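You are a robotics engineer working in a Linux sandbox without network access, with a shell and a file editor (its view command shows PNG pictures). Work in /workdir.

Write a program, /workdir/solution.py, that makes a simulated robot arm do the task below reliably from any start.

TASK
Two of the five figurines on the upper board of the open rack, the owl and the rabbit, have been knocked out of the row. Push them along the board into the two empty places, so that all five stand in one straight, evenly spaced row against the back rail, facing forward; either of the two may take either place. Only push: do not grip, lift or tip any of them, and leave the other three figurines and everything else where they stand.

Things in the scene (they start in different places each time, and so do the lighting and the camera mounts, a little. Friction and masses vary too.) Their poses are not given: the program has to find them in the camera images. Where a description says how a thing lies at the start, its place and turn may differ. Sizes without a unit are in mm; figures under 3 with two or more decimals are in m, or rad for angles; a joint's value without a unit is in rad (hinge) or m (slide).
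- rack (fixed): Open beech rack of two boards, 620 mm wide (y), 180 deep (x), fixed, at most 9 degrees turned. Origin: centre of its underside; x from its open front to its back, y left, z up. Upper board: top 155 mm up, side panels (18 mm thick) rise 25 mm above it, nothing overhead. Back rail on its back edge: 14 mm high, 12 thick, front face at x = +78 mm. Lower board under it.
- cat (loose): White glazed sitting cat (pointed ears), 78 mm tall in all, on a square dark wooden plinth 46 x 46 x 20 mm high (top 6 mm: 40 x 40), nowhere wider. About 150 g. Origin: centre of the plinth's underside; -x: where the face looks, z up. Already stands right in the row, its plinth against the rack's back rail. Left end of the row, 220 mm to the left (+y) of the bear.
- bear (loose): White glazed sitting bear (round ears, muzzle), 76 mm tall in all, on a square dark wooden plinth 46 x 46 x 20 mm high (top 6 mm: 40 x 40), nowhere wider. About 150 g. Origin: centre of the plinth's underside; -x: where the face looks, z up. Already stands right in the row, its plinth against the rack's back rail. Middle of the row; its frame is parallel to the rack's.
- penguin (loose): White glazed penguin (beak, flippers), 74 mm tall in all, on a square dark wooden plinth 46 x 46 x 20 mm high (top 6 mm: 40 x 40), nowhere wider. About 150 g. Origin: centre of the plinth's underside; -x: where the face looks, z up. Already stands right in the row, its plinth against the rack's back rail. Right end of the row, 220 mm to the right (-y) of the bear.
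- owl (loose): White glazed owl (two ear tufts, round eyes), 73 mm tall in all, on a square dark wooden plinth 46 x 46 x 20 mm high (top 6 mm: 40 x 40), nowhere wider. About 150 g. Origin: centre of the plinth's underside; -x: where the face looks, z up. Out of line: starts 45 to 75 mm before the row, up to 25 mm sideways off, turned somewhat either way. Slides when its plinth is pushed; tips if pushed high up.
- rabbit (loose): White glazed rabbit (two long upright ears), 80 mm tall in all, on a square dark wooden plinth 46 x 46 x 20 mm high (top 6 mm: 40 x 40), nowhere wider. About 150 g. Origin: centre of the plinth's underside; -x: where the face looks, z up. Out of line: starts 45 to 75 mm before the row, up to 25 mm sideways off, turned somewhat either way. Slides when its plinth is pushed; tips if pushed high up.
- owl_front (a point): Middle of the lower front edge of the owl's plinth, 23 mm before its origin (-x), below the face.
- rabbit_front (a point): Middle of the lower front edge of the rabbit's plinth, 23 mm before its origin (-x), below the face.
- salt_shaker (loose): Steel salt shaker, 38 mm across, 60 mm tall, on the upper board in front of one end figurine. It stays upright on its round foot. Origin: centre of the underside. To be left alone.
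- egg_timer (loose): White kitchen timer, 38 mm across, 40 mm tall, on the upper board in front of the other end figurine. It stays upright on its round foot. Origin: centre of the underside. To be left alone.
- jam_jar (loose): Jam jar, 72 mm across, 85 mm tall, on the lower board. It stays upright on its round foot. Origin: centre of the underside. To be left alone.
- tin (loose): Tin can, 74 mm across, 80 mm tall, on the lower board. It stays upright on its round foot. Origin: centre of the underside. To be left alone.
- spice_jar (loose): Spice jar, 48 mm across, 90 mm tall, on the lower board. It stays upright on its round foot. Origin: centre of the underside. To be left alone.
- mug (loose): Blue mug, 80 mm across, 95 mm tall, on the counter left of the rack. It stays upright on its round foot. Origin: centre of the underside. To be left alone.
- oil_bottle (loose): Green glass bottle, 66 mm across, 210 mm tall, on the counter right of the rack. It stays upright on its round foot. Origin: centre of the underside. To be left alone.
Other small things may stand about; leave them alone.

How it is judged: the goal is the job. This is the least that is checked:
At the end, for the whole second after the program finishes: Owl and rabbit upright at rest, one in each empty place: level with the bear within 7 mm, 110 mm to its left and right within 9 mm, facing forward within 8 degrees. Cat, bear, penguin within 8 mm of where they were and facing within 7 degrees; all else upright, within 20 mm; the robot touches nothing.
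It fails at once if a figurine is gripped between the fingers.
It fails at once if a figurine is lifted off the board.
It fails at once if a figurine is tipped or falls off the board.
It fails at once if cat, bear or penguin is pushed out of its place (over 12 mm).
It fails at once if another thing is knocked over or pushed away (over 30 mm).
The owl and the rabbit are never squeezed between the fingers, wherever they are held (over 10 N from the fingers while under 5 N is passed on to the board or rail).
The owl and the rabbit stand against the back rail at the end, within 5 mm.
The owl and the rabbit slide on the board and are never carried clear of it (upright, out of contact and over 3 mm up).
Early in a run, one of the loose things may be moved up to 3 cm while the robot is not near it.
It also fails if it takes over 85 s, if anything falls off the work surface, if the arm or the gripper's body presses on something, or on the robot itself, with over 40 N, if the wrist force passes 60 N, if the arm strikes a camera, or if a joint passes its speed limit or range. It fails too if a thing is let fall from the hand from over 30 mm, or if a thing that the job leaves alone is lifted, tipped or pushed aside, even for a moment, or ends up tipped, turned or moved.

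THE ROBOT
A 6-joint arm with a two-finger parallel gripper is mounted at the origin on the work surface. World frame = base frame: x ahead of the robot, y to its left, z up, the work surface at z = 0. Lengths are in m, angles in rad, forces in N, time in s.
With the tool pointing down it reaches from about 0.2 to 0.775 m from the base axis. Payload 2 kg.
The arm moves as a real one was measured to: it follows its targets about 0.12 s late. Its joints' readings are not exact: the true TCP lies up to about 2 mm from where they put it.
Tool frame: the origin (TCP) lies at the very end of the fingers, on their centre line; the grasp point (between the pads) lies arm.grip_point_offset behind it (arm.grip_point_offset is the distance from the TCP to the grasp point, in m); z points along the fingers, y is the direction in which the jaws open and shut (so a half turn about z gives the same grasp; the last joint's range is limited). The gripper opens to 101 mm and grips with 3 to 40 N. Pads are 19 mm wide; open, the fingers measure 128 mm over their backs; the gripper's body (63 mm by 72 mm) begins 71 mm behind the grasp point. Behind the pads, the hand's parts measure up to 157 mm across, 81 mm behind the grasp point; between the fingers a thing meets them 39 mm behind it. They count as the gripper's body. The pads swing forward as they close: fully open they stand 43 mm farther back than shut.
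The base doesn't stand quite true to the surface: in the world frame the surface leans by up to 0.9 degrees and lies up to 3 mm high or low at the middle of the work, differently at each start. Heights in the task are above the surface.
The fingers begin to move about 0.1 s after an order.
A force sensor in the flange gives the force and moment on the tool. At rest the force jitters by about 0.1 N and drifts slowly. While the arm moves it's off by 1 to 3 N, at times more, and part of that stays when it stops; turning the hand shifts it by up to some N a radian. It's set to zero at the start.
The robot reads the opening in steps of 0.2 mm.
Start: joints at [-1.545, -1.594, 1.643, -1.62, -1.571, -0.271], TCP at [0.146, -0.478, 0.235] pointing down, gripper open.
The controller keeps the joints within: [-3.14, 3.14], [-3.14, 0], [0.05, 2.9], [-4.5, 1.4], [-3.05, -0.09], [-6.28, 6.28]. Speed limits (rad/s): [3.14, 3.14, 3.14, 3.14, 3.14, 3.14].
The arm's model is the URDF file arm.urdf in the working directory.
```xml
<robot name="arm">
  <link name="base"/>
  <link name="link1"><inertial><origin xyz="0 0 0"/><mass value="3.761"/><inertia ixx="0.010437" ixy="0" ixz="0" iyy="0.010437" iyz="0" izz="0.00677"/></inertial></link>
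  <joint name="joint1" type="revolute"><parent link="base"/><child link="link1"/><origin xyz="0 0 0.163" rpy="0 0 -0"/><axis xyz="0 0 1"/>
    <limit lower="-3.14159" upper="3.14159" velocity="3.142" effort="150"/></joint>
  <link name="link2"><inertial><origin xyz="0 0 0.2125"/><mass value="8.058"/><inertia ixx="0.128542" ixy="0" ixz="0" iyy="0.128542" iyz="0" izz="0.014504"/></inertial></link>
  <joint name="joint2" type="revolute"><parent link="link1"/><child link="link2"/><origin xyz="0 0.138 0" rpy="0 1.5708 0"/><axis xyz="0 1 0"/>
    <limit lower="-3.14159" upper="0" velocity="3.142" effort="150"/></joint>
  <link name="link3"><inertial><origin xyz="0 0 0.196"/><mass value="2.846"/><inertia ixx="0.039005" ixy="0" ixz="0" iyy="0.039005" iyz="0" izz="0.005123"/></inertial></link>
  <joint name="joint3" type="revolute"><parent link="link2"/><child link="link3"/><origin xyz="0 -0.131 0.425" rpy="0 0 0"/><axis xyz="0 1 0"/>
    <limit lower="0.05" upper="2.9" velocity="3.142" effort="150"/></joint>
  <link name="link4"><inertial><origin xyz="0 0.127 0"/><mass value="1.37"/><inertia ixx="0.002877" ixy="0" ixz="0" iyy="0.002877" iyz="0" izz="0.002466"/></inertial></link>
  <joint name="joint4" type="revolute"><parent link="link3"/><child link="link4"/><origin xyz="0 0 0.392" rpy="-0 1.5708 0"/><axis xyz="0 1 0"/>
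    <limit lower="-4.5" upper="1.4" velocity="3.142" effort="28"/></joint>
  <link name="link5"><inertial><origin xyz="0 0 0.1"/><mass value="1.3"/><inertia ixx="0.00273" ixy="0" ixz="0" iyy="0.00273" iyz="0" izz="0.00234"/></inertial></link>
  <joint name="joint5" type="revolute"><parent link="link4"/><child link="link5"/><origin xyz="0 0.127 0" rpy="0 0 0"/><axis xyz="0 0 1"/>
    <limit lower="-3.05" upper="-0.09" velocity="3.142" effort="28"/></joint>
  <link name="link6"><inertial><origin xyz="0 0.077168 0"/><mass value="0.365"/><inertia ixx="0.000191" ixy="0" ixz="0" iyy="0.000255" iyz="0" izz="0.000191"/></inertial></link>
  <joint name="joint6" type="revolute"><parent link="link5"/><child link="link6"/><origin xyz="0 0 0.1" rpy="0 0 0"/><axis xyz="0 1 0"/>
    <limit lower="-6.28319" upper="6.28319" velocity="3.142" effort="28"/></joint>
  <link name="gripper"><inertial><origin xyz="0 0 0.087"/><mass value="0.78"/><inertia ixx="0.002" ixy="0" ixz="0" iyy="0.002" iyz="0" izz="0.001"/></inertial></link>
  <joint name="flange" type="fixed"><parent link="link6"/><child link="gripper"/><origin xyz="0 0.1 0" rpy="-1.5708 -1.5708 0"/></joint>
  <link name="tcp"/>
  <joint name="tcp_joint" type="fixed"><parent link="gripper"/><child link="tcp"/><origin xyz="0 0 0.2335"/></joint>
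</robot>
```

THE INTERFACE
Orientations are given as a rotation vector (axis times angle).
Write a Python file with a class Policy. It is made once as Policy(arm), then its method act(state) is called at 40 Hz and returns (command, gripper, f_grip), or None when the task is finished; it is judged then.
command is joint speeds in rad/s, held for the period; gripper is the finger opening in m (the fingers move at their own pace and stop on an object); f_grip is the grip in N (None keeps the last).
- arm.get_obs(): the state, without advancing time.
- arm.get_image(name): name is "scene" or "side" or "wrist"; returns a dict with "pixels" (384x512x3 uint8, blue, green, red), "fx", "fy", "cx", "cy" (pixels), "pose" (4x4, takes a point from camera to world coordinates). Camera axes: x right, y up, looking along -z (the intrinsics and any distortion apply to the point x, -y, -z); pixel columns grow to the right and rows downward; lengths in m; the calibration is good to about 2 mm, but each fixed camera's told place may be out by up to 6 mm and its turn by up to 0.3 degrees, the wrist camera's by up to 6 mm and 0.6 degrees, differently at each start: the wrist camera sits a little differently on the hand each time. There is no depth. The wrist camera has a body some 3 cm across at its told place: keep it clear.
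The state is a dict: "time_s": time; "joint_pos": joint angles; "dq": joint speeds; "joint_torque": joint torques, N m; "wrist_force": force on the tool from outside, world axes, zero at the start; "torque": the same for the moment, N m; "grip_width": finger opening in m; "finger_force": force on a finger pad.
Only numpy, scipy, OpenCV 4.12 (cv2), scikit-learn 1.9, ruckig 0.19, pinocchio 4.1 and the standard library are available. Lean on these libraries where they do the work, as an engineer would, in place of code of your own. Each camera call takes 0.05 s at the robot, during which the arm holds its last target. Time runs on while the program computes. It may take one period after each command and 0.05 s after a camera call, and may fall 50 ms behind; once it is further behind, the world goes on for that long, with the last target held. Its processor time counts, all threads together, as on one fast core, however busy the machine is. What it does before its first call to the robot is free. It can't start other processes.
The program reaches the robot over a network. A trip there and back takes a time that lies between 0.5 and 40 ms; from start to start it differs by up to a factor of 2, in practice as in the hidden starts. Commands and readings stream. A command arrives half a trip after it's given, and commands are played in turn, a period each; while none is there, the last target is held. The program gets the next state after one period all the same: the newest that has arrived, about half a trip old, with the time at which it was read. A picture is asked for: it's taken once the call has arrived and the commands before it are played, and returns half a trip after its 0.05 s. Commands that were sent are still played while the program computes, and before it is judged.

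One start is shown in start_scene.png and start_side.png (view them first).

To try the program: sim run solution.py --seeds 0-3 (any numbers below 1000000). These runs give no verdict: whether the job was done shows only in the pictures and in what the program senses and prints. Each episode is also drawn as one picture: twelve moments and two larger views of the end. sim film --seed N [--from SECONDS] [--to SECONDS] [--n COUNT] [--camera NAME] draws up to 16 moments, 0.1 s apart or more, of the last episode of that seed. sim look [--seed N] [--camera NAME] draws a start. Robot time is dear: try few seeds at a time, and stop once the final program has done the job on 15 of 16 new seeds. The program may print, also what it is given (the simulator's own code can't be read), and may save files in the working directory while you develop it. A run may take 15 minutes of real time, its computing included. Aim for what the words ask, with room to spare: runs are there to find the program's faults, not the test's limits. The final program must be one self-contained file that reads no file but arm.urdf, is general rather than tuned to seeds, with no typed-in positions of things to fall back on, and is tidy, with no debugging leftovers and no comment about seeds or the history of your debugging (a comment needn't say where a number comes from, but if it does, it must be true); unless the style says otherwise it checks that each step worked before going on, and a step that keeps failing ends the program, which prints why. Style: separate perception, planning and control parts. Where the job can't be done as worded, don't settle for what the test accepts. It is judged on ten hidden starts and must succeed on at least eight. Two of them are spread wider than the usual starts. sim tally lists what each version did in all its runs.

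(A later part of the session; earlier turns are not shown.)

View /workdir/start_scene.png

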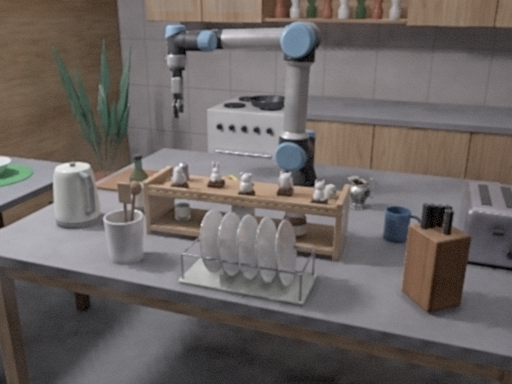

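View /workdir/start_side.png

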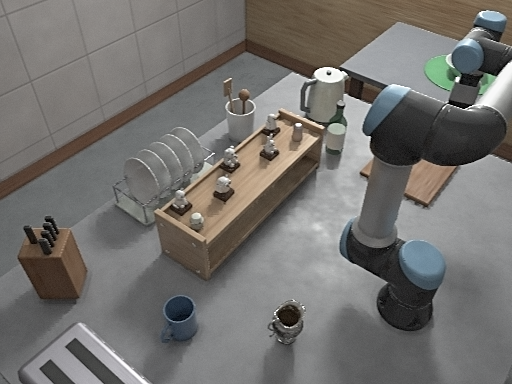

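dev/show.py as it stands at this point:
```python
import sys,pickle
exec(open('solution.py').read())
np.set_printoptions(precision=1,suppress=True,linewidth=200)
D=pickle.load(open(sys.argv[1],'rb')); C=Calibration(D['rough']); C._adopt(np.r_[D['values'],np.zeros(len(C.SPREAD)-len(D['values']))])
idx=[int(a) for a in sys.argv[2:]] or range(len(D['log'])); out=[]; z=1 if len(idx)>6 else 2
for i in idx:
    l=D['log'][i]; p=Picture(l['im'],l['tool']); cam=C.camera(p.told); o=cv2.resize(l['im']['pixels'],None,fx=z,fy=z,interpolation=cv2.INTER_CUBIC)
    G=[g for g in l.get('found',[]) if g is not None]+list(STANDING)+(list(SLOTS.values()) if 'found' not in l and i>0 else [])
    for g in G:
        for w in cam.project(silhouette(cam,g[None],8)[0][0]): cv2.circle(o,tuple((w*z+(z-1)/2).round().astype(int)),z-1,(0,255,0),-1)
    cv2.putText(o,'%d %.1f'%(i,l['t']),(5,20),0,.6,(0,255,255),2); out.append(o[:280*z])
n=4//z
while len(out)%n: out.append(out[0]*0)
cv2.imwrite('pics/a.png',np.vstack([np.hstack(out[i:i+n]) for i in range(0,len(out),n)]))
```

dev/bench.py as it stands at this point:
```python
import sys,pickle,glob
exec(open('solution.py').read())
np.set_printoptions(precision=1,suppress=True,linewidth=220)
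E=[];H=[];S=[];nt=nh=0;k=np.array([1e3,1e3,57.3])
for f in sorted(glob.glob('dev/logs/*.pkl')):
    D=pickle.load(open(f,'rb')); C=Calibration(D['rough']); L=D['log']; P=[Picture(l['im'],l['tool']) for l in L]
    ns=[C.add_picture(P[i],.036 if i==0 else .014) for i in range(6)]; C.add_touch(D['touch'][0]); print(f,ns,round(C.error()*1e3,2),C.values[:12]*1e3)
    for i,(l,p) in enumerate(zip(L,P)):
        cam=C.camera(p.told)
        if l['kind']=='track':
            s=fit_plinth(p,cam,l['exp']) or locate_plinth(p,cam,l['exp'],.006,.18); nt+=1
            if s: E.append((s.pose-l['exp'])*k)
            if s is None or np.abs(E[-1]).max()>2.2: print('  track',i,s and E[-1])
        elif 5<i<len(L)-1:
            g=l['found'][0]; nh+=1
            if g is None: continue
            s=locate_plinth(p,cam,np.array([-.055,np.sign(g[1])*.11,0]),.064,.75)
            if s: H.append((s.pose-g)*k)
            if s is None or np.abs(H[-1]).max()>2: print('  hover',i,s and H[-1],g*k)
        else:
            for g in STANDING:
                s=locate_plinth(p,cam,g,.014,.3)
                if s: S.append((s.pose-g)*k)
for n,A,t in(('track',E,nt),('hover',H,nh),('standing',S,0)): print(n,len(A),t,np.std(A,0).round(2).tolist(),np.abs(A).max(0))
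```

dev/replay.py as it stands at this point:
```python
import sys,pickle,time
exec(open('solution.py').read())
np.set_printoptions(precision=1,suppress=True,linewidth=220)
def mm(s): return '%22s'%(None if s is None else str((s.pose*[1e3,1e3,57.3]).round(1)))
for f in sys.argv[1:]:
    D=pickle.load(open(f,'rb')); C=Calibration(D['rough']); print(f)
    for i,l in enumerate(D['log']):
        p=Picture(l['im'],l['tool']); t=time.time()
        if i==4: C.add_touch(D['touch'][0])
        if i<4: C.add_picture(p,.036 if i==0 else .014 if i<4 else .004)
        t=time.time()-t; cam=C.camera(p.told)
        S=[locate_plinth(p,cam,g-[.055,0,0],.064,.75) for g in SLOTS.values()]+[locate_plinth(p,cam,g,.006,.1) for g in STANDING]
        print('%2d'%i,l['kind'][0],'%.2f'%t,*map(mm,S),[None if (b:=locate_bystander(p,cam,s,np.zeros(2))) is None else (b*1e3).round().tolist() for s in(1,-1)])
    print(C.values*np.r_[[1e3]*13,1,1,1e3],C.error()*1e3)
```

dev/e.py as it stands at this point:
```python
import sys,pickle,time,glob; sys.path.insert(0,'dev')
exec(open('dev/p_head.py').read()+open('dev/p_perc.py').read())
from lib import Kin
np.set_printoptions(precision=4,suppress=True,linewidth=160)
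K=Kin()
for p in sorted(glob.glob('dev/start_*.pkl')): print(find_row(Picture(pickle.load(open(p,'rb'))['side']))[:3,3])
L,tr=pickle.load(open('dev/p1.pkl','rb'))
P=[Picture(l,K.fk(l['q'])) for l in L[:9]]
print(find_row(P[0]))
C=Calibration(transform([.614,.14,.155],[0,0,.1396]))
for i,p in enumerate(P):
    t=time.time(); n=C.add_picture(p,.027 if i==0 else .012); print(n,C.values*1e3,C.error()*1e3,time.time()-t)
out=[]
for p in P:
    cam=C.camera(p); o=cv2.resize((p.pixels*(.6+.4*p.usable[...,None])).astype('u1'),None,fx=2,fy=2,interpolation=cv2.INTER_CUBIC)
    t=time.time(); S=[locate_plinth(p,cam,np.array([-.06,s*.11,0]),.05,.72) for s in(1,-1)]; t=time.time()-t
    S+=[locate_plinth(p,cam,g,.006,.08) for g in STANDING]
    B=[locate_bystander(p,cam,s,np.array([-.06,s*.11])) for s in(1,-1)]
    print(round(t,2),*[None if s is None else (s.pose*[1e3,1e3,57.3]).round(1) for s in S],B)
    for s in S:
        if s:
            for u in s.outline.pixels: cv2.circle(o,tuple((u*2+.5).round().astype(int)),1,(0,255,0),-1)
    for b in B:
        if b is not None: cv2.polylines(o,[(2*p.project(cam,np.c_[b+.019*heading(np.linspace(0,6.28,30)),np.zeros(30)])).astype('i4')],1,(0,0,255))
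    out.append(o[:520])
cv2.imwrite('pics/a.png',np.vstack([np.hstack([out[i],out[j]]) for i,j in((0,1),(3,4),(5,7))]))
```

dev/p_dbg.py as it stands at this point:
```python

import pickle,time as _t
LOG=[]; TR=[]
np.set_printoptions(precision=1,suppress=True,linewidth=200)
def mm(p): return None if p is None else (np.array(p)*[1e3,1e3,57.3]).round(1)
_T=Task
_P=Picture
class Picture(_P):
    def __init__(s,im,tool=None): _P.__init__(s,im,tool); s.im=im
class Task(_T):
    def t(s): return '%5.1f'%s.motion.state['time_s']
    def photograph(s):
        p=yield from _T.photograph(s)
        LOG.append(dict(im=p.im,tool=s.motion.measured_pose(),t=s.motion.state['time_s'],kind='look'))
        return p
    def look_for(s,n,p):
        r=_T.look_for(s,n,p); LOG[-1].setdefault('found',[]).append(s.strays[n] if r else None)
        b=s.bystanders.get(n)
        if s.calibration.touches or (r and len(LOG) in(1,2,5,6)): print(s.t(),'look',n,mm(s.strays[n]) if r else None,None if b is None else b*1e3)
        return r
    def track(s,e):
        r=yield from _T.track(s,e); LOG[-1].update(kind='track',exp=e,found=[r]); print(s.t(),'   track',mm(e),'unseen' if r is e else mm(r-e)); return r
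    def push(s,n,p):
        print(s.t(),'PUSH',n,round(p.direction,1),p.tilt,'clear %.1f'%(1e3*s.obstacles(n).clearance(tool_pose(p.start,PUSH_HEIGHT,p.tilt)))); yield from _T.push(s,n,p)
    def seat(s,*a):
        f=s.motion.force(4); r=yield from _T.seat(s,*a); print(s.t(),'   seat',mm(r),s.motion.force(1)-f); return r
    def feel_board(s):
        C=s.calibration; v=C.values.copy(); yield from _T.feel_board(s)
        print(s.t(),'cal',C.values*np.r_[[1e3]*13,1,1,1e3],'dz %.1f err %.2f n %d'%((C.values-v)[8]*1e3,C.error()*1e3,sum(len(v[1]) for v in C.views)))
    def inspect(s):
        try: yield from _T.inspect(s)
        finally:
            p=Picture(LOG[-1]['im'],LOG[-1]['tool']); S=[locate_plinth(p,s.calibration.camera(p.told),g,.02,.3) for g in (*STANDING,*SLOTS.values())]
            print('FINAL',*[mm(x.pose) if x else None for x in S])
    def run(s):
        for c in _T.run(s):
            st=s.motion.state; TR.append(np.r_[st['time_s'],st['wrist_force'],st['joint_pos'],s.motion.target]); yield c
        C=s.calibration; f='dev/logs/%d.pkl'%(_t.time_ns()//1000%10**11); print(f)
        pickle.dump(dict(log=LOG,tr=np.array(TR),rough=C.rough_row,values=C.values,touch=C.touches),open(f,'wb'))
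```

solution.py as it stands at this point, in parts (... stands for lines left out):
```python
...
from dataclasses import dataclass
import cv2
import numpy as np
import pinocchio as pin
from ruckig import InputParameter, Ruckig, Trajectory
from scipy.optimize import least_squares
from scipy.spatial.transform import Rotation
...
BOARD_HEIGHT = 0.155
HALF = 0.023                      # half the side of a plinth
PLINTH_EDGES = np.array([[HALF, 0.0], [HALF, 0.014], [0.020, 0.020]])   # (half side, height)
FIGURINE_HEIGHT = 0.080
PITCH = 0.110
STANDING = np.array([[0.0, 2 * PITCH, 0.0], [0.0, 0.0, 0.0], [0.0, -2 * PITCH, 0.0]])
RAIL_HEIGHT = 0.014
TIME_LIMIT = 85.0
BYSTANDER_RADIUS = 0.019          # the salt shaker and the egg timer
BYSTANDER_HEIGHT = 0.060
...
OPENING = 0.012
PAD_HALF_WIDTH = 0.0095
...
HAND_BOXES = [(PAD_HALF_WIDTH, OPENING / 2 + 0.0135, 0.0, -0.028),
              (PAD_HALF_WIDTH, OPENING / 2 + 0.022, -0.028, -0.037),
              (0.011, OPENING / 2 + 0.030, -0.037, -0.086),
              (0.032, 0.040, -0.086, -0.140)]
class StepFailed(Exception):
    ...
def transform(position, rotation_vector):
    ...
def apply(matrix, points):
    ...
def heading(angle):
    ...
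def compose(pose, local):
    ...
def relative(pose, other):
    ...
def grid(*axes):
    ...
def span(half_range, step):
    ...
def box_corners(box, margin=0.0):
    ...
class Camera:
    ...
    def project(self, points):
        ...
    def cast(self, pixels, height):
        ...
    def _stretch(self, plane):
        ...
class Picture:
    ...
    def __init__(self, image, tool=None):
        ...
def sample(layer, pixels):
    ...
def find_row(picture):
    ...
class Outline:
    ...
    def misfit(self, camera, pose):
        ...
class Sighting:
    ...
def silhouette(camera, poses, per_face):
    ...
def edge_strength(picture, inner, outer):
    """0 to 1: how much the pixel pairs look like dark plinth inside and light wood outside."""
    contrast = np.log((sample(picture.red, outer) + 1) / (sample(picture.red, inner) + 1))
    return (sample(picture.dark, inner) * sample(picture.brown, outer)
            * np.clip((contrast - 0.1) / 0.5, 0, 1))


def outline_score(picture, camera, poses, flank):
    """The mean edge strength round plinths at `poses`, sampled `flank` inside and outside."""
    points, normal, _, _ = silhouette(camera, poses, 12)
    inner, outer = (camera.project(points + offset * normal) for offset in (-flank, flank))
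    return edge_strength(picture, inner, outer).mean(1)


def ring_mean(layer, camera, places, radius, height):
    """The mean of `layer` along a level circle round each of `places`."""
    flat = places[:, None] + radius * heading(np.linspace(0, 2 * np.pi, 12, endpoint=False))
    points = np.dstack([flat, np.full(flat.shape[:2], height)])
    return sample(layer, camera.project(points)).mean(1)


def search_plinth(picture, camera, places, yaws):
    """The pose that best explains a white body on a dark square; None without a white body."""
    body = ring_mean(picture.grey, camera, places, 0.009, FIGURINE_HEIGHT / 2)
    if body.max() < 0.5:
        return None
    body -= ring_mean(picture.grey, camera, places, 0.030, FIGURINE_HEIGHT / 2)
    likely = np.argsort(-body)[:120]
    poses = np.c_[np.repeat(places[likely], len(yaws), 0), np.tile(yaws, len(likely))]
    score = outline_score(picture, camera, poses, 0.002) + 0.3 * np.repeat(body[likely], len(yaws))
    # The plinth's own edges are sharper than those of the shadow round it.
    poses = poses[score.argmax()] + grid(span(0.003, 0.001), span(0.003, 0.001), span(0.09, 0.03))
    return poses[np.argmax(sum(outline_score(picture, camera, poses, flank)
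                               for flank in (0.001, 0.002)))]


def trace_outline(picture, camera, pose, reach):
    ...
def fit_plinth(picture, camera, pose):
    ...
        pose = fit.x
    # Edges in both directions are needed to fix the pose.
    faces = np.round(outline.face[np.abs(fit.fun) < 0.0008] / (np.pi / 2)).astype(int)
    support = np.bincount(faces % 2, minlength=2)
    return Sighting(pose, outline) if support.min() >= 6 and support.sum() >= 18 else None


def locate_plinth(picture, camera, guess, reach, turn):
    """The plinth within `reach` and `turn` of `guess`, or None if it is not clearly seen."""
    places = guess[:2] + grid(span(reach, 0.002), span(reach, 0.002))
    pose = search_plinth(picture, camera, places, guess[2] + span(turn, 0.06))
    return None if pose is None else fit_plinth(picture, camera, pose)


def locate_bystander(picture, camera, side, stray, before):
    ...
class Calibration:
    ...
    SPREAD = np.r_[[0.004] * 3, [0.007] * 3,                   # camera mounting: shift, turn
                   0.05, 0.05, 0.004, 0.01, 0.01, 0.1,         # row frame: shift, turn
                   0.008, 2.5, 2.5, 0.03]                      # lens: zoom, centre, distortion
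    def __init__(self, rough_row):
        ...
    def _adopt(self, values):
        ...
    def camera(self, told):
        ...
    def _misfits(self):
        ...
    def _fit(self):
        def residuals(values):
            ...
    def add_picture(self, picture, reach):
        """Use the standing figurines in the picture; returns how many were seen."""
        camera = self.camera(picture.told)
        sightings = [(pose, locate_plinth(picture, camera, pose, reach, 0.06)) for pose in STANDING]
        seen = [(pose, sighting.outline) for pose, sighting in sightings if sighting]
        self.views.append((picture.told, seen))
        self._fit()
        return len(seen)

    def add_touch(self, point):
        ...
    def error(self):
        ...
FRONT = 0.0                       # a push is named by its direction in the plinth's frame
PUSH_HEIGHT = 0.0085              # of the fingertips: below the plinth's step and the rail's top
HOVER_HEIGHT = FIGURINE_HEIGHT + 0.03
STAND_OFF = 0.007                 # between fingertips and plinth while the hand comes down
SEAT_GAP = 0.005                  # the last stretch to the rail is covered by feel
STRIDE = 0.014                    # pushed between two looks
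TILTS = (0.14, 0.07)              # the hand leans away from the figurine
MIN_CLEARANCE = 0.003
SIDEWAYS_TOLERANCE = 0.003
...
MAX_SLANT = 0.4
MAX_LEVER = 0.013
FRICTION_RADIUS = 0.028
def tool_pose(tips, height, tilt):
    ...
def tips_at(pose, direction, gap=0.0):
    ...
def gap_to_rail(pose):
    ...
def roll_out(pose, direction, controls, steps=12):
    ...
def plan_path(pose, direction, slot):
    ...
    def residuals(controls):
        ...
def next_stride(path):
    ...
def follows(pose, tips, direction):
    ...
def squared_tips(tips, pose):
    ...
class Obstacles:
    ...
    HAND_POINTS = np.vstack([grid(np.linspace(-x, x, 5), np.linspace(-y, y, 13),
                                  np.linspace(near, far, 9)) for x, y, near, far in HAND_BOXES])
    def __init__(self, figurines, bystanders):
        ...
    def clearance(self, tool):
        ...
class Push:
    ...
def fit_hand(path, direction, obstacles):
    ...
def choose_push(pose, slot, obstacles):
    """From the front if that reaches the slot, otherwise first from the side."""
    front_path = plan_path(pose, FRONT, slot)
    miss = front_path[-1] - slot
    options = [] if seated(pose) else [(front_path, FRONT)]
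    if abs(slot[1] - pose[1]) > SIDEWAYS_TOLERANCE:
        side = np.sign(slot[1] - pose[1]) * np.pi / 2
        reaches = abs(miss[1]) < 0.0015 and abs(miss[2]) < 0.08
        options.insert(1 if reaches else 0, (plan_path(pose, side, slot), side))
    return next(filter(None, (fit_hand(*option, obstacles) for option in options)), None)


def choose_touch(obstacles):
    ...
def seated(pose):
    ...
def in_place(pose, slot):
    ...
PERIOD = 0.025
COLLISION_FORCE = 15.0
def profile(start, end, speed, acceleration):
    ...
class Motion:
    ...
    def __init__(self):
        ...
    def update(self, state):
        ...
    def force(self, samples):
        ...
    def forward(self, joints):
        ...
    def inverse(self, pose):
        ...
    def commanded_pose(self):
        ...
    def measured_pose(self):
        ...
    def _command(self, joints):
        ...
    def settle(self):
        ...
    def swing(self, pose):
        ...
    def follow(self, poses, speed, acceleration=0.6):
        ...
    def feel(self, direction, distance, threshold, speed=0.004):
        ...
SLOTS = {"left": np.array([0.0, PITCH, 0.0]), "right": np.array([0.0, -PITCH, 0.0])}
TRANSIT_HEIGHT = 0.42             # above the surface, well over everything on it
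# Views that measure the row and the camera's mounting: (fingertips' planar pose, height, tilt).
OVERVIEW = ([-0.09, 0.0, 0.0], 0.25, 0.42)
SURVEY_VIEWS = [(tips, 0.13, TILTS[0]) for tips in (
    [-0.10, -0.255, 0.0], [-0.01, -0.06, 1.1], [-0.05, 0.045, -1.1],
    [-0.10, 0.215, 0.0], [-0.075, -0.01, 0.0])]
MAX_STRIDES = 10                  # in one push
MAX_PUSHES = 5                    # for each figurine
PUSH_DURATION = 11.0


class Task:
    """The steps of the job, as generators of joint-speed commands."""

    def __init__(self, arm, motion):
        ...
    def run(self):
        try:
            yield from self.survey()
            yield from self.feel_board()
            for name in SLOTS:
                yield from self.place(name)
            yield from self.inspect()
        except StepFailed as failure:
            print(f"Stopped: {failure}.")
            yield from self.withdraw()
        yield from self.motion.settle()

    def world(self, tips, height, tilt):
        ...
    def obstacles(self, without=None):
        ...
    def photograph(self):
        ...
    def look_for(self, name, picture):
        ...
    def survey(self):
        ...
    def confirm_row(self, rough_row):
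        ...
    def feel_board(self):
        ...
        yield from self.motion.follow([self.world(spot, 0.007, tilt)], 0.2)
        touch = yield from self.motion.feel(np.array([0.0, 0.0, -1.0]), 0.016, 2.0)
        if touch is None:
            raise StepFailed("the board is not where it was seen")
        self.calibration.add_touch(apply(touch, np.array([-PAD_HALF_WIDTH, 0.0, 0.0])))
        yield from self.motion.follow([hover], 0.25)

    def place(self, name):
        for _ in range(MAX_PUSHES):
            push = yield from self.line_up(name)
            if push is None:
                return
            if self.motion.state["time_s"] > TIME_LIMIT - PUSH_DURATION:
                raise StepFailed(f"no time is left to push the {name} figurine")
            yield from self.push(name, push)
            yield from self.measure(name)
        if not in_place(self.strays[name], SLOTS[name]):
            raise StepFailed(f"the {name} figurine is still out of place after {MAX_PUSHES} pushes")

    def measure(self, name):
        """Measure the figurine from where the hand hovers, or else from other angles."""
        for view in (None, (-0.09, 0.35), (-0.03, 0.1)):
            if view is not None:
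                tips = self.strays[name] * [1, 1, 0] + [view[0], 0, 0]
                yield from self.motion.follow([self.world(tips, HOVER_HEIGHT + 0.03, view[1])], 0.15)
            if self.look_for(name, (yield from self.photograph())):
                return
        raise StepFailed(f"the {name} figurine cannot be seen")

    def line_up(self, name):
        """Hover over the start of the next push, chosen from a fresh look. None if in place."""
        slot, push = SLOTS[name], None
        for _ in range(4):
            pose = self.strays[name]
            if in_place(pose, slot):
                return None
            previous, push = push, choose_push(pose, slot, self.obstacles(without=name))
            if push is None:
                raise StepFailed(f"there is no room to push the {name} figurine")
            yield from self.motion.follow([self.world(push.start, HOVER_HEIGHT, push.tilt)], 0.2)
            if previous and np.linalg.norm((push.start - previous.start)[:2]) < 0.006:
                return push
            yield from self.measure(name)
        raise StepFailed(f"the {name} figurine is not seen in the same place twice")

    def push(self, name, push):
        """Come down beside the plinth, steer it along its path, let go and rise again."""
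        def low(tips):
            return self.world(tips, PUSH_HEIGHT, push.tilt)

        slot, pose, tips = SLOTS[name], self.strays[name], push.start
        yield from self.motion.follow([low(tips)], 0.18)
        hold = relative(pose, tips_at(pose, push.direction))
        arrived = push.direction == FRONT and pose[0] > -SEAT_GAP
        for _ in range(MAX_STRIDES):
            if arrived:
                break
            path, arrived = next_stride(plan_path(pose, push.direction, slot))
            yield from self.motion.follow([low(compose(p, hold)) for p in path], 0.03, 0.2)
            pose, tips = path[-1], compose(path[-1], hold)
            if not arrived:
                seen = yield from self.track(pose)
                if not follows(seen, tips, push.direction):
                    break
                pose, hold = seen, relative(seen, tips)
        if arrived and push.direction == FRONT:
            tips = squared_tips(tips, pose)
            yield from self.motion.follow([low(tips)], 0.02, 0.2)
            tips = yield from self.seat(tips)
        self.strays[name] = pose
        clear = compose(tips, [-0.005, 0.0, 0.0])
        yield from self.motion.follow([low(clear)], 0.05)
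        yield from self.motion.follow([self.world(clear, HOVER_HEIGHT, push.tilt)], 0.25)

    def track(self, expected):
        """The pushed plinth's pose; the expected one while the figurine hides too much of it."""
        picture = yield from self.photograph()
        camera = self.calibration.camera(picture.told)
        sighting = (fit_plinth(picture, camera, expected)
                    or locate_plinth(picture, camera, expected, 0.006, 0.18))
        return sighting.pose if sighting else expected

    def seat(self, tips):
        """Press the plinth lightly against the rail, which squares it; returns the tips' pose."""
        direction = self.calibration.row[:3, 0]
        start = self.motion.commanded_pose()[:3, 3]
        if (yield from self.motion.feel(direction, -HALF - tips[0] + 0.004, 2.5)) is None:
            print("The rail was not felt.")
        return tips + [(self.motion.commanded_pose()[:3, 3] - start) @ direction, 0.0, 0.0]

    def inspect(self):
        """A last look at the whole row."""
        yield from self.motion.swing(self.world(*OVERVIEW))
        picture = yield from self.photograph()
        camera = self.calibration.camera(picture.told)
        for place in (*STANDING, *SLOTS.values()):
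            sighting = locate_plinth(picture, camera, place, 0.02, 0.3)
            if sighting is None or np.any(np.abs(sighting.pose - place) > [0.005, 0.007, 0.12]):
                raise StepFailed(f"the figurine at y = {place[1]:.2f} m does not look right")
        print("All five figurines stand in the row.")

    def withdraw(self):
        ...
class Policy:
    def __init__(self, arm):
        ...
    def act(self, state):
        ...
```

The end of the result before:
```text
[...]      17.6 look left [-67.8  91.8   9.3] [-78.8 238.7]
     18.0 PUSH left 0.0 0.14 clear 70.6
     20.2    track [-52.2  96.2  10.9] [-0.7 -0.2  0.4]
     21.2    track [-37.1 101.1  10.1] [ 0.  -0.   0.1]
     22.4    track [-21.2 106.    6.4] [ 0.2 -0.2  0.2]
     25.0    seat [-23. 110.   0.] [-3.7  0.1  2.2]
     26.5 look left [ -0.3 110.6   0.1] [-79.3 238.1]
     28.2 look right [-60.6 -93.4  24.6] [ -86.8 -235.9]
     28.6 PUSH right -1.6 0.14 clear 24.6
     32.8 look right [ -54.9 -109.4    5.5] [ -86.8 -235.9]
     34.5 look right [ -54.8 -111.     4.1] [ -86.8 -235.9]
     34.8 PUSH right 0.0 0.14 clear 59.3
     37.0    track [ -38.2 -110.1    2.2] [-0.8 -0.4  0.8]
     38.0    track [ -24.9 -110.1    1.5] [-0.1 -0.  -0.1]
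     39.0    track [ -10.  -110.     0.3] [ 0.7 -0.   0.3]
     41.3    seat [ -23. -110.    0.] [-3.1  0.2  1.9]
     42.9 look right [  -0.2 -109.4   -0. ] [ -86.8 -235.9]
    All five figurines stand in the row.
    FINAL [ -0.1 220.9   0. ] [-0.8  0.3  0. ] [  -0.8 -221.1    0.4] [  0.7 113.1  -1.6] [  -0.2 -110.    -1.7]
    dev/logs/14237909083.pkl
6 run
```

```bash
cd /workdir; python dev/show.py dev/logs/14194126850.pkl 0 14 15 16
```

View /workdir/pics/a.png

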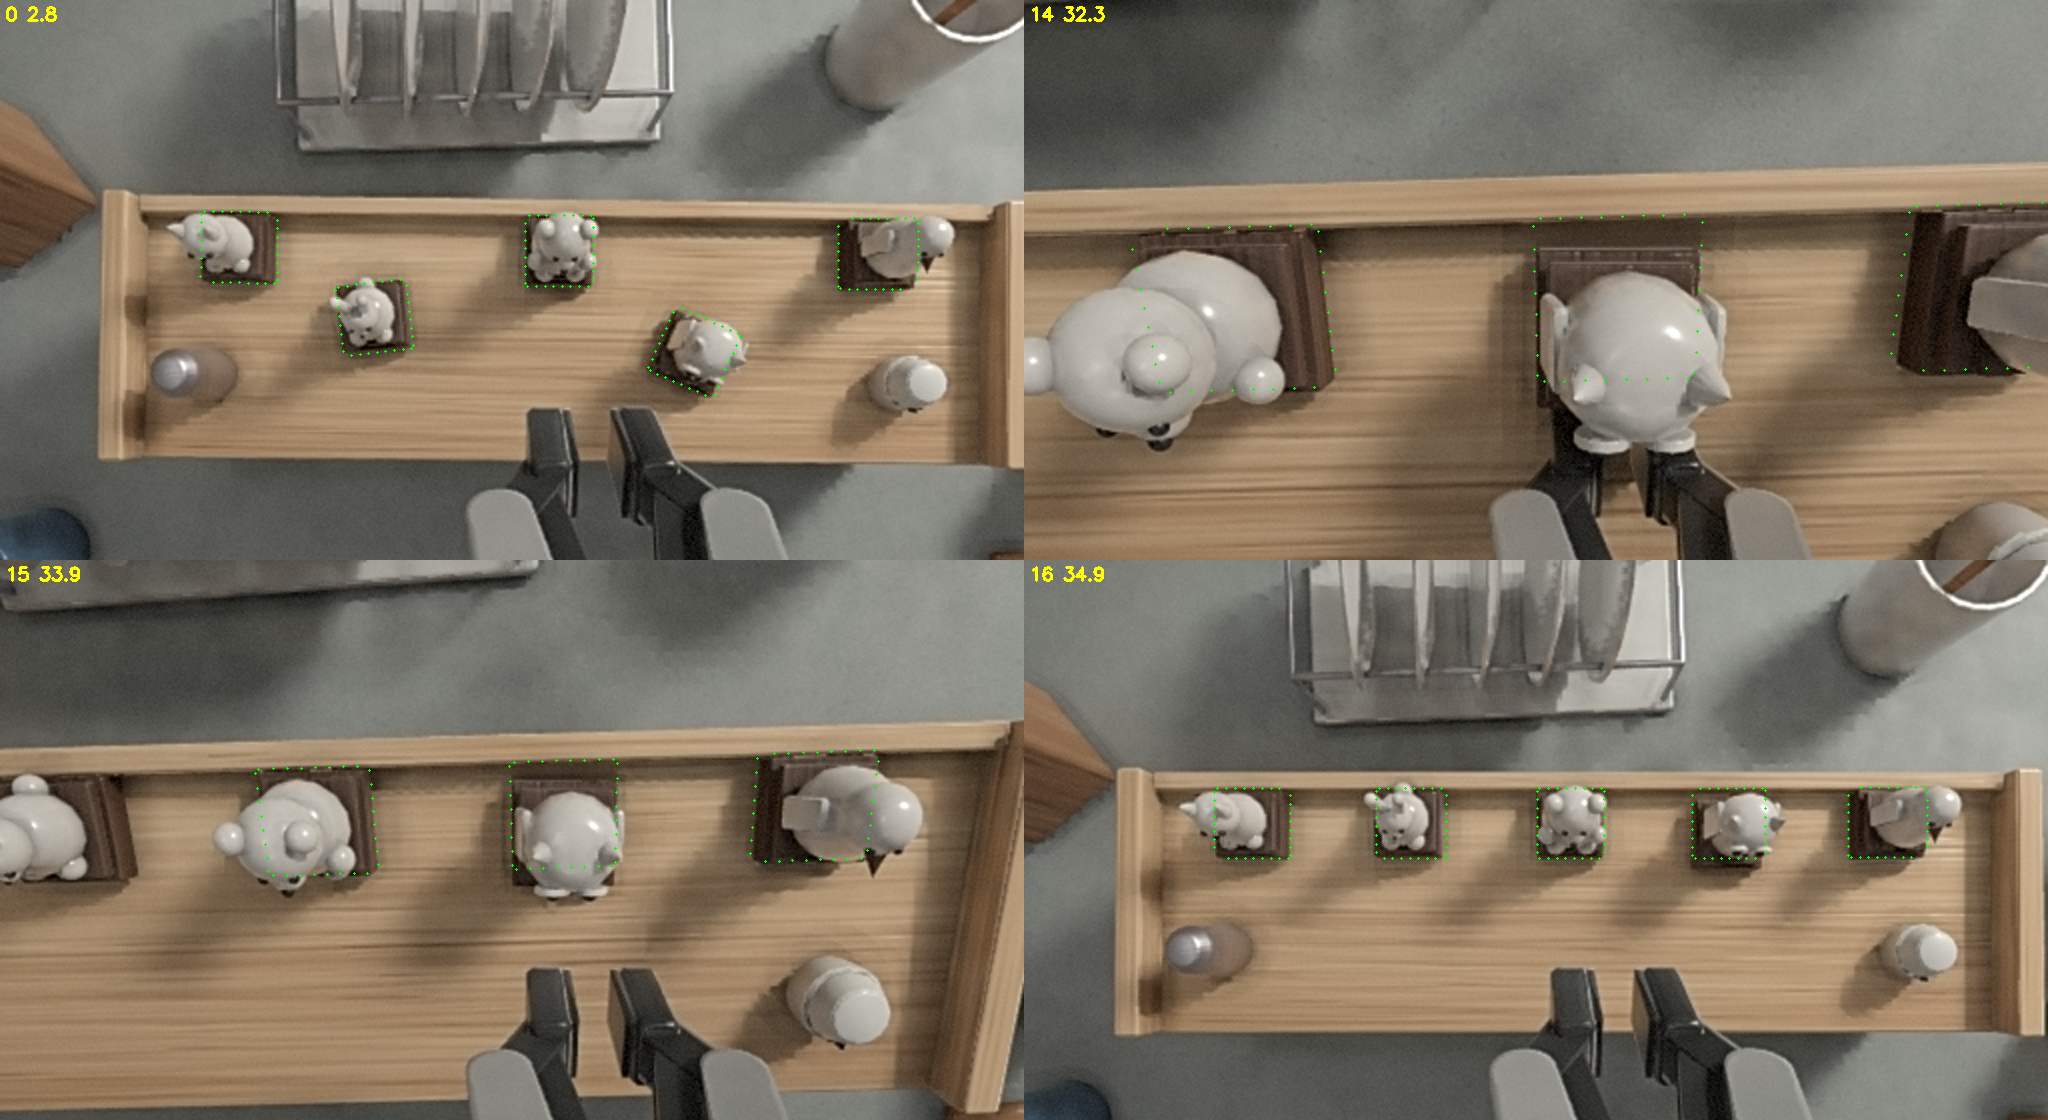

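```bash
cd /workdir; python - <<'E'
def rep(s,a,b):
    assert a in s,a
    return s.replace(a,b)
p=open('dev/p_perc.py').read()
p=rep(p,"""    return edge_strength(picture, inner, outer).mean(1)
""","""    # The rail and the shadow under it look like a plinth's edge, whether one stands there or not.
    at_rail = (np.abs(points[..., 0] - HALF) < 0.004) & (normal[..., 0] > 0.9)
    return np.mean(edge_strength(picture, inner, outer) * np.where(at_rail, 0.15, 1.0), 1)
""")
open('dev/p_perc.py','w').write(p)
r=open('dev/p_rest.py').read()
a=r.index("    def place(self"); b=r.index("    def track(")
r=r[:a]+'''    def place(self, name):
        """Push until the figurine has been felt against the rail and seen in its slot."""
        for _ in range(MAX_PUSHES):
            push = yield from self.line_up(name)
            if self.motion.state["time_s"] > TIME_LIMIT - PUSH_DURATION:
                raise StepFailed(f"no time is left to push the {name} figurine")
            felt_rail = yield from self.push(name, push)
            yield from self.check_push(name)
            if felt_rail and in_place(self.strays[name], SLOTS[name]):
                return
        raise StepFailed(f"the {name} figurine is still out of place after {MAX_PUSHES} pushes")

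    def measure(self, name):
        """Measure the figurine from where the hand hovers, or else from other angles."""
        for view in (None, (-0.09, 0.35), (-0.03, 0.1)):
            if view is not None:
                tips = self.strays[name] * [1, 1, 0] + [view[0], 0, 0]
                yield from self.motion.follow([self.world(tips, HOVER_HEIGHT + 0.03, view[1])], 0.15)
            if self.look_for(name, (yield from self.photograph())):
                return
        raise StepFailed(f"the {name} figurine cannot be seen")

    def check_push(self, name):
        """Measure the figurine where the hand left it; search for it if it is not there."""
        picture = yield from self.photograph()
        sighting = fit_plinth(picture, self.calibration.camera(picture.told), self.strays[name])
        if sighting is None:
            yield from self.measure(name)
        else:
            self.strays[name] = sighting.pose

    def line_up(self, name):
        """Hover over the start of the next push, once a fresh look has confirmed that push."""
        push = None
        for _ in range(4):
            previous = push
            push = choose_push(self.strays[name], SLOTS[name], self.obstacles(without=name))
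            if push is None:
                raise StepFailed(f"there is no room to push the {name} figurine")
            yield from self.motion.follow([self.world(push.start, HOVER_HEIGHT, push.tilt)], 0.2)
            if previous and np.linalg.norm((push.start - previous.start)[:2]) < 0.006:
                return push
            yield from self.measure(name)
        raise StepFailed(f"the {name} figurine is not seen in the same place twice")

    def push(self, name, push):
        """Come down, steer the plinth along, let go and rise; returns whether it met the rail."""
        def low(tips):
            return self.world(tips, PUSH_HEIGHT, push.tilt)

        slot, pose, tips = SLOTS[name], self.strays[name], push.start
        yield from self.motion.follow([low(tips)], 0.18)
        hold = relative(pose, tips_at(pose, push.direction))
        arrived = push.direction == FRONT and pose[0] > -SEAT_GAP
        for _ in range(MAX_STRIDES):
            if arrived:
                break
            path, arrived = next_stride(plan_path(pose, push.direction, slot))
            yield from self.motion.follow([low(compose(p, hold)) for p in path], 0.03, 0.2)
            pose, tips = path[-1], compose(path[-1], hold)
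            if not arrived:
                seen = yield from self.track(pose)
                if not follows(seen, tips, push.direction):
                    break
                pose, hold = seen, relative(seen, tips)
        felt_rail = False
        if arrived and push.direction == FRONT:
            tips = squared_tips(tips, pose)
            yield from self.motion.follow([low(tips)], 0.02, 0.2)
            tips, felt_rail = yield from self.seat(tips)
            if felt_rail:
                pose = np.array([0.0, pose[1], 0.0])
        self.strays[name] = pose
        clear = compose(tips, [-0.005, 0.0, 0.0])
        yield from self.motion.follow([low(clear)], 0.05)
        yield from self.motion.follow([self.world(clear, HOVER_HEIGHT, push.tilt)], 0.25)
        return felt_rail

'''+r[b:]
a=r.index("    def seat(self"); b=r.index("    def inspect(")
r=r[:a]+'''    def seat(self, tips):
        """Press the plinth lightly against the rail, which squares it.

        Returns the fingertips' new pose, and whether the rail was felt where it should be.
        """
        direction = self.calibration.row[:3, 0]
        start = self.motion.commanded_pose()[:3, 3]
        touch = yield from self.motion.feel(direction, -HALF - tips[0] + 0.005, 2.5)
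        tips = tips + [(self.motion.commanded_pose()[:3, 3] - start) @ direction, 0.0, 0.0]
        return tips, touch is not None and tips[0] > -HALF - 0.003

'''+r[b:]
r=rep(r,'''    options = [] if seated(pose) else [(front_path, FRONT)]
    if abs(slot[1] - pose[1]) > SIDEWAYS_TOLERANCE:
        side = np.sign(slot[1] - pose[1]) * np.pi / 2
        reaches = abs(miss[1]) < 0.0015 and abs(miss[2]) < 0.08
        options.insert(1 if reaches else 0, (plan_path(pose, side, slot), side))
''','''    options = [(front_path, FRONT)]
    if abs(slot[1] - pose[1]) > SIDEWAYS_TOLERANCE:
        side = np.sign(slot[1] - pose[1]) * np.pi / 2
        sideways = [(plan_path(pose, side, slot), side)]
        if seated(pose):
            options = sideways
        elif abs(miss[1]) < 0.0015 and abs(miss[2]) < 0.08:
            options = options + sideways
        else:
            options = sideways + options
''')
open('dev/p_rest.py','w').write(r)
d=open('dev/p_dbg.py').read()
d=rep(d,"yield from _T.push(s,n,p)","return (yield from _T.push(s,n,p))")
d=rep(d,"'   seat',mm(r),","'   seat',mm(r[0]),r[1],")
d=rep(d,"    def feel_board(s):","    def check_push(s,n):\n        e=s.strays[n]; yield from _T.check_push(s,n); LOG[-1].update(found=[s.strays[n]]); print(s.t(),'check',n,mm(s.strays[n]),'diff',mm(s.strays[n]-e))\n    def feel_board(s):")
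d=rep(d,"(r and len(LOG) in(1,2,5,6))","(r and len(LOG)==1)")
d=rep(d,"print(s.t(),'   track',mm(e),'unseen' if r is e else mm(r-e)); return r","(r is e or np.abs(mm(r-e)).max()>1.5) and print(s.t(),'   track',mm(e),'unseen' if r is e else mm(r-e)); return r")
open('dev/p_dbg.py','w').write(d)
E
cat dev/p_head.py dev/p_perc.py dev/p_rest.py > solution.py; python dev/bench.py; python dev/replay.py dev/logs/14194126850.pkl | tail -6
```

```text
dev/logs/14025951279.pkl [3, 1, 1, 2, 1, 2] 0.32 [  0.1   5.    2.7   1.7   1.6   6.5   5.4 -11.6   0.1   8.9  -6.9   7.7]
  track 14 None
dev/logs/14027284639.pkl [3, 1, 1, 2, 1, 2] 0.33 [ 0.7  0.4 -1.   3.2  0.1  0.9  4.2 -6.3 -1.7  9.5 -7.6 -9.6]
dev/logs/14029631139.pkl [3, 1, 1, 2, 1, 2] 0.37 [ -1.4  -3.3   1.4  -0.   -2.5   3.7  13.  -16.7  -0.7   6.4  -4.9   4.1]
dev/logs/14035208419.pkl [3, 1, 1, 2, 1, 2] 0.26 [ 1.5 -2.4  3.1  2.9  2.  -1.6 14.9 -6.1  2.4  1.4  4.9  6.6]
dev/logs/14193448194.pkl [3, 1, 1, 2, 1, 2] 0.27 [  2.4   1.2  -1.2   3.6   0.9  -3.1  11.4 -11.3   1.6  10.4  -2.   -3.9]
dev/logs/14194126850.pkl [3, 1, 1, 2, 1, 2] 0.3 [ -0.8   0.5  -2.6   3.4   0.2  -0.2   8.1  -8.7   2.6   5.1  -1.9 -10.4]
  track 14 [ 9.7 -0.   1.4]
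  hover 15 [-8.1  0.1 -1.3] [  -0.1 -109.2   -0.1]
dev/logs/14196651609.pkl [3, 1, 1, 2, 1, 2] 0.33 [ -0.9  -0.4   0.5  -1.7   2.8   2.8  17.3 -32.3  -0.6  -0.2  -4.7  -3.5]
dev/logs/14203339225.pkl [3, 1, 1, 2, 1, 2] 0.27 [ 2.7  1.2  0.4  1.7  1.6  7.9 12.5 -3.2  0.3 -2.6 -3.6 -2.2]
dev/logs/14237909083.pkl [3, 1, 1, 2, 1, 2] 0.28 [  0.3   4.6   5.1   2.3   7.    3.9   5.   -6.9  -2.    0.6  -7.1 -10.4]
dev/logs/14239787966.pkl [3, 1, 1, 2, 1, 2] 0.28 [  4.3   2.4   4.3   1.2  -0.8   0.8  10.  -14.9   1.8  10.    0.2   1.1]
track 56 57 [1.34, 0.27, 0.46] [9.7 0.8 1.8]
hover 54 54 [1.09, 0.16, 0.28] [8.1 0.9 1.3]
standing 129 0 [0.67, 1.09, 0.95] [5.  9.9 8.8]
dev/logs/14194126850.pkl
Traceback (most recent call last):
  File "/workdir/dev/replay.py", line 13, in <module>
    print('%2d'%i,l['kind'][0],'%.2f'%t,*map(mm,S),[None if (b:=locate_bystander(p,cam,s,np.zeros(2))) is None else (b*1e3).round().tolist() for s in(1,-1)])
                                                                ~~~~~~~~~~~~~~~~^^^^^^^^^^^^^^^^^^^^^
TypeError: locate_bystander() missing 1 required positional argument: 'before'
```

```bash
cd /workdir; python - <<'E'
def rep(s,a,b):
    assert a in s,a
    return s.replace(a,b)
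p=open('dev/p_perc.py').read()
p=rep(p,"def outline_score(picture, camera, poses, flank):","def outline_score(picture, camera, poses, flank, rail_weight):")
p=rep(p,"    # The rail and the shadow under it look like a plinth's edge, whether one stands there or not.\n","")
p=rep(p,"np.where(at_rail, 0.15, 1.0)","np.where(at_rail, rail_weight, 1.0)")
p=rep(p,"def search_plinth(picture, camera, places, yaws):","def search_plinth(picture, camera, places, yaws, rail_weight):")
p=rep(p,"    score = outline_score(picture, camera, poses, 0.002) + 0.3 * np.repeat(body[likely], len(yaws))\n","    score = (outline_score(picture, camera, poses, 0.002, rail_weight)\n             + 0.3 * np.repeat(body[likely], len(yaws)))\n")
p=rep(p,"poses, flank)\n     ","poses, flank, rail_weight)\n     ")
p=rep(p,'''def locate_plinth(picture, camera, guess, reach, turn):
    """The plinth within `reach` and `turn` of `guess`, or None if it is not clearly seen."""
''','''def locate_plinth(picture, camera, guess, reach, turn, standing=False):
    """The plinth within `reach` and `turn` of `guess`, or None if it is not clearly seen.

    The rail and its shadow look like a plinth's edge whether one stands there or not,
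    so they count in full only for a figurine known to be `standing` in the row.
    """
''')
p=rep(p,"guess[2] + span(turn, 0.06))\n","guess[2] + span(turn, 0.06),\n                         rail_weight=1.0 if standing else 0.15)\n")
p=rep(p,"locate_plinth(picture, camera, pose, reach, 0.06)) for pose in STANDING]","locate_plinth(picture, camera, pose, reach, 0.06, standing=True))\n                     for pose in STANDING]")
open('dev/p_perc.py','w').write(p)
r=open('dev/p_rest.py').read()
r=rep(r,"locate_plinth(picture, camera, place, 0.02, 0.3)","locate_plinth(picture, camera, place, 0.02, 0.3, standing=True)")
r=rep(r,"MAX_PUSHES = 5 ","MAX_PUSHES = 6 ")
r=rep(r,"""            yield from self.inspect()
""","""            yield from self.inspect()
""")
open('dev/p_rest.py','w').write(r)
E
sed -i 's/g,.014,.3)/g,.014,.3,True)/' dev/bench.py; sed -i 's/g,.02,.3)/g,.02,.3,True)/' dev/p_dbg.py
cat dev/p_head.py dev/p_perc.py dev/p_rest.py > solution.py; python dev/bench.py | tail -3; python dev/plansim.py;  cat solution.py dev/p_dbg.py > dev/dbg.py; sim run dev/dbg.py --seeds 6,12,13,14,15,16 | grep -v -E "drawn|printed"
```

```text
track 56 57 [1.33, 0.31, 0.48] [9.5 0.9 2.1]
hover 54 54 [1.1, 0.1, 0.23] [8.2 0.4 1.2]
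standing 130 0 [0.35, 0.63, 0.65] [1.3 1.8 3.1]
usual Counter({'F': 208, 'SF': 87, 'sF': 5}) 0.03101634979248047
X? [-90.4 154.6  30.4] [-90.4 154.6  30.4]
X? [-75.8 145.   31.6] [-75.8 145.   31.6]
FX? [-36.1  65.8 -34. ] [ 0.  61.6  0. ]
X? [-56.1 150.3  32.7] [-56.1 150.3  32.7]
FX? [-30.5  67.9 -29.2] [ 0.  66.2  0. ]
FX? [-39.1 143.3  29.1] [  0. 145.   0.]
wide Counter({'F': 167, 'SF': 73, 'X?': 19, 'sF': 16, 'FX?': 16, 'FS': 9}) 0.028125286102294922
seed 6: ran (38.7 s, 1.04 s of it while the program computed)
  peaks (forces smoothed over 0.04 s; joint_speed as a share of its limit): {'wrist_N': 7.01, 'joint_speed': 0.41}
      2.8 look left [-47.3 126.3   7.2] [-86.6 237.1]
      2.8 look right [-69.1 -93.9 -23.5] [ -88.  -216.7]
     16.2 cal [ -0.8   0.5  -2.7   3.8   0.2   0.1   8.1  -8.7   2.6   5.1  -1.6 -10.3   2.7   0.5   0.1   7.9] dz -0.2 err 0.29 n 10
     17.4 look left [-47.3 126.5   6.4] [-86.  237.6]
     17.6 PUSH left 0.0 0.14 clear 51.8
     23.2    seat [-24.  110.7   0. ] True [-3.6 -0.3  1.7]
     24.8 check left [  0.  111.9  -0.1] diff [ 0.   1.2 -0.1]
     26.5 look right [-70.6 -92.9 -23. ] [ -83.1 -219.7]
     26.8 PUSH right 0.0 0.14 clear 63.7
     32.3    track [  -9.9 -109.6   -1.6] unseen
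     34.3    seat [ -24.1 -110.     0. ] True [-3.9  0.7  2.1]
     35.8 check right [   0.2 -109.7   -0.1] diff [ 0.2  0.3 -0.1]
    All five figurines stand in the row.
    FINAL [  0.2 220.8  -0.3] [0.1 0.7 0.3] [  -0.  -220.9    0.6] [  0.2 111.5   0.1] [   0.8 -109.4    2.3]
    dev/logs/14436474820.pkl
seed 12: ran (38.2 s, 1.05 s of it while the program computed)
  peaks (forces smoothed over 0.04 s; joint_speed as a share of its limit): {'wrist_N': 7.4, 'joint_speed': 0.41}
      2.9 look left [-68.4 108.    8.7] [-75.2 223.5]
      2.9 look right [ -47.1 -122.8   -1.4] [ -79.2 -233.1]
     16.1 cal [ -0.2  -0.6  -2.1   0.2  -2.4   4.4   7.2 -10.1   1.6   1.3  -8.1 -16.2   6.3  -0.4  -0.7  12.2] dz -0.1 err 0.45 n 10
     17.4 look left [-68.6 106.    9.1] [-72.  242.1]
     17.8 PUSH left 0.0 0.14 clear 72.2
     24.6    seat [-23. 110.   0.] True [-2.9  0.6  1.4]
     26.1 check left [ -0.3 110.4  -0.3] diff [-0.3  0.4 -0.3]
     28.0 look right [ -48.6 -122.6   -1.8] [ -79.1 -236.8]
     28.3 PUSH right 0.0 0.14 clear 52.3
     33.8    seat [ -23.2 -110.     0. ] True [-3.2  0.6  1.9]
     35.4 check right [  -0.5 -109.9   -0.1] diff [-0.5  0.2 -0.1]
    All five figurines stand in the row.
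    FINAL [  0.4 220.1   0.3] [ 0.7 -0.3  0.2] [   0.5 -221.5    2.7] [  1.7 113.4   0. ] [   1.3 -110.4    0.5]
    dev/logs/14435295791.pkl
seed 13: ran (41.12 s, 1.01 s of it while the program computed)
  peaks (forces smoothed over 0.04 s; joint_speed as a share of its limit): {'wrist_N': 7.37, 'joint_speed': 0.41}
      3.2 look left [-62.4 125.5 -12.7] [-71.5 236.3]
      3.2 look right [-71.2 -94.8   0.1] [ -90.6 -219.8]
     16.6 cal [-1.9 -0.  -0.2 -1.1  0.7  5.5 15.8 -7.5  2.2  5.7 -4.2  8.3  6.2  1.9 -0.4  5.1] dz 0.2 err 0.31 n 10
     17.9 look left [-62.7 126.2 -12.9] [-71.3 240.2]
     18.3 PUSH left 0.0 0.14 clear 46.3
     25.2    seat [-22.9 110.    0. ] True [-4.3  0.4  2. ]
     26.7 check left [  0.2 110.5  -0.2] diff [ 0.2  0.5 -0.2]
     28.6 look right [-72.6 -94.6   1.4] [ -85.2 -221.4]
     28.9 PUSH right 0.0 0.14 clear 63.6
     36.7    seat [ -23.2 -109.9    0. ] True [-2.6  0.3  1.5]
     38.2 check right [  -0.3 -109.2   -0.8] diff [-0.3  0.7 -0.8]
    All five figurines stand in the row.
    FINAL [  0.1 220.4   0.5] [-0.2  0.4  0.4] [  -0.3 -220.8   -2.7] [  1.6 112.9  -2.2] [   1.8 -108.6   -0. ]
    dev/logs/14441971870.pkl
seed 14: ran (5.51 s, 0.07 s of it while the program computed)
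  peaks (forces smoothed over 0.04 s; joint_speed as a share of its limit): {'wrist_N': 2.13, 'joint_speed': 0.41}
    Stopped: the row of figurines was not found.
    dev/logs/14403580359.pkl
seed 15: ran (45.31 s, 1.1 s of it while the program computed)
  peaks (forces smoothed over 0.04 s; joint_speed as a share of its limit): {'wrist_N': 8.46, 'joint_speed': 0.7}
      2.7 look left [-46.7  87.3  -8.7] [-82.4 240.5]
      2.7 look right [ -68.3 -108.4   -5. ] [ -84.3 -217.3]
     16.7 cal [  5.8  -0.7  -1.9   7.4  -2.6   3.3  17.1 -13.1  -2.2  10.7  -5.8   2.6   6.    0.6   0.1   7.6] dz -1.4 err 0.29 n 10
     18.1 look left [-47.2  86.   -8.5] [-81.8 242.6]
     18.4 PUSH left 1.6 0.14 clear 6.4
     22.8 check left [-45.1 109.7  -1. ] diff [ 0.1 -0.3  0.3]
     24.4 look left [-44.9 109.5  -0.9] [-81.8 242.6]
     24.7 PUSH left 0.0 0.14 clear 55.1
     30.2    seat [-23.1 110.    0. ] True [-3.4  0.5  1.9]
     31.8 check left [  0.2 110.4  -0.1] diff [ 0.2  0.4 -0.1]
     33.7 look right [ -68.4 -108.9   -6. ] [ -82.5 -238.3]
     33.9 PUSH right 0.0 0.14 clear 69.2
     40.9    seat [ -23. -110.    0.] True [-3.5  0.2  1.8]
     42.4 check right [   0.3 -109.5    0.1] diff [0.3 0.5 0.1]
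    All five figurines stand in the row.
    FINAL [ -0.4 221.5  -0. ] [0.6 0.3 0.1] [  -0.  -220.1    1.6] [  0.1 112.    0.2] [   0.9 -109.8    0.3]
    dev/logs/14449719105.pkl
seed 16: ran (45.93 s, 0.88 s of it while the program computed)
  peaks (forces smoothed over 0.04 s; joint_speed as a share of its limit): {'wrist_N': 7.47, 'joint_speed': 0.69}
      2.8 look left [-54.6 135.7   6.9] [-79.4 234.9]
      2.8 look right [ -71.5 -114.7   22.2] [ -76. -222.]
     15.8 cal [  1.    3.2  -0.    3.    4.3   3.9  -0.1  -1.9   2.9  -1.1  -5.  -10.6   4.8  -0.6  -0.4   9.3] dz 0.6 err 0.33 n 10
     17.5 look left [-54.9 134.    8. ] [-80.3 238.5]
     17.8 PUSH left -1.6 0.14 clear 7.9
     22.2 check left [-53.2 109.5   1.1] diff [ 0.1 -0.5  0. ]
     23.9 look left [-53.2 108.5   0.9] [-80.4 238.4]
     24.1 PUSH left 0.0 0.14 clear 63.3
     29.9    seat [-23. 110.   0.] True [-3.8  0.3  2.2]
     31.5 check left [  0.1 109.9   0.1] diff [ 0.1 -0.1  0.1]
     33.5 look right [ -73.  -111.9   22.9] [ -73.9 -240.8]
     33.8 PUSH right 0.0 0.14 clear 55.4
     37.4    track [ -39.3 -106.     3.7] [ 0.3 -4.3  0.1]
     41.6    seat [ -23. -110.    0.] True [-3.4  0.6  1.2]
     43.1 check right [  -0.1 -110.2    0. ] diff [-0.1 -0.2  0. ]
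    All five figurines stand in the row.
    FINAL [ -0.2 220.3   0.6] [-0.5 -0.4  0.1] [  -0.2 -221.     0.2] [  1.9 111.4  -0.2] [   0.3 -111.     1.5]
    dev/logs/14488436166.pkl
6 run
```

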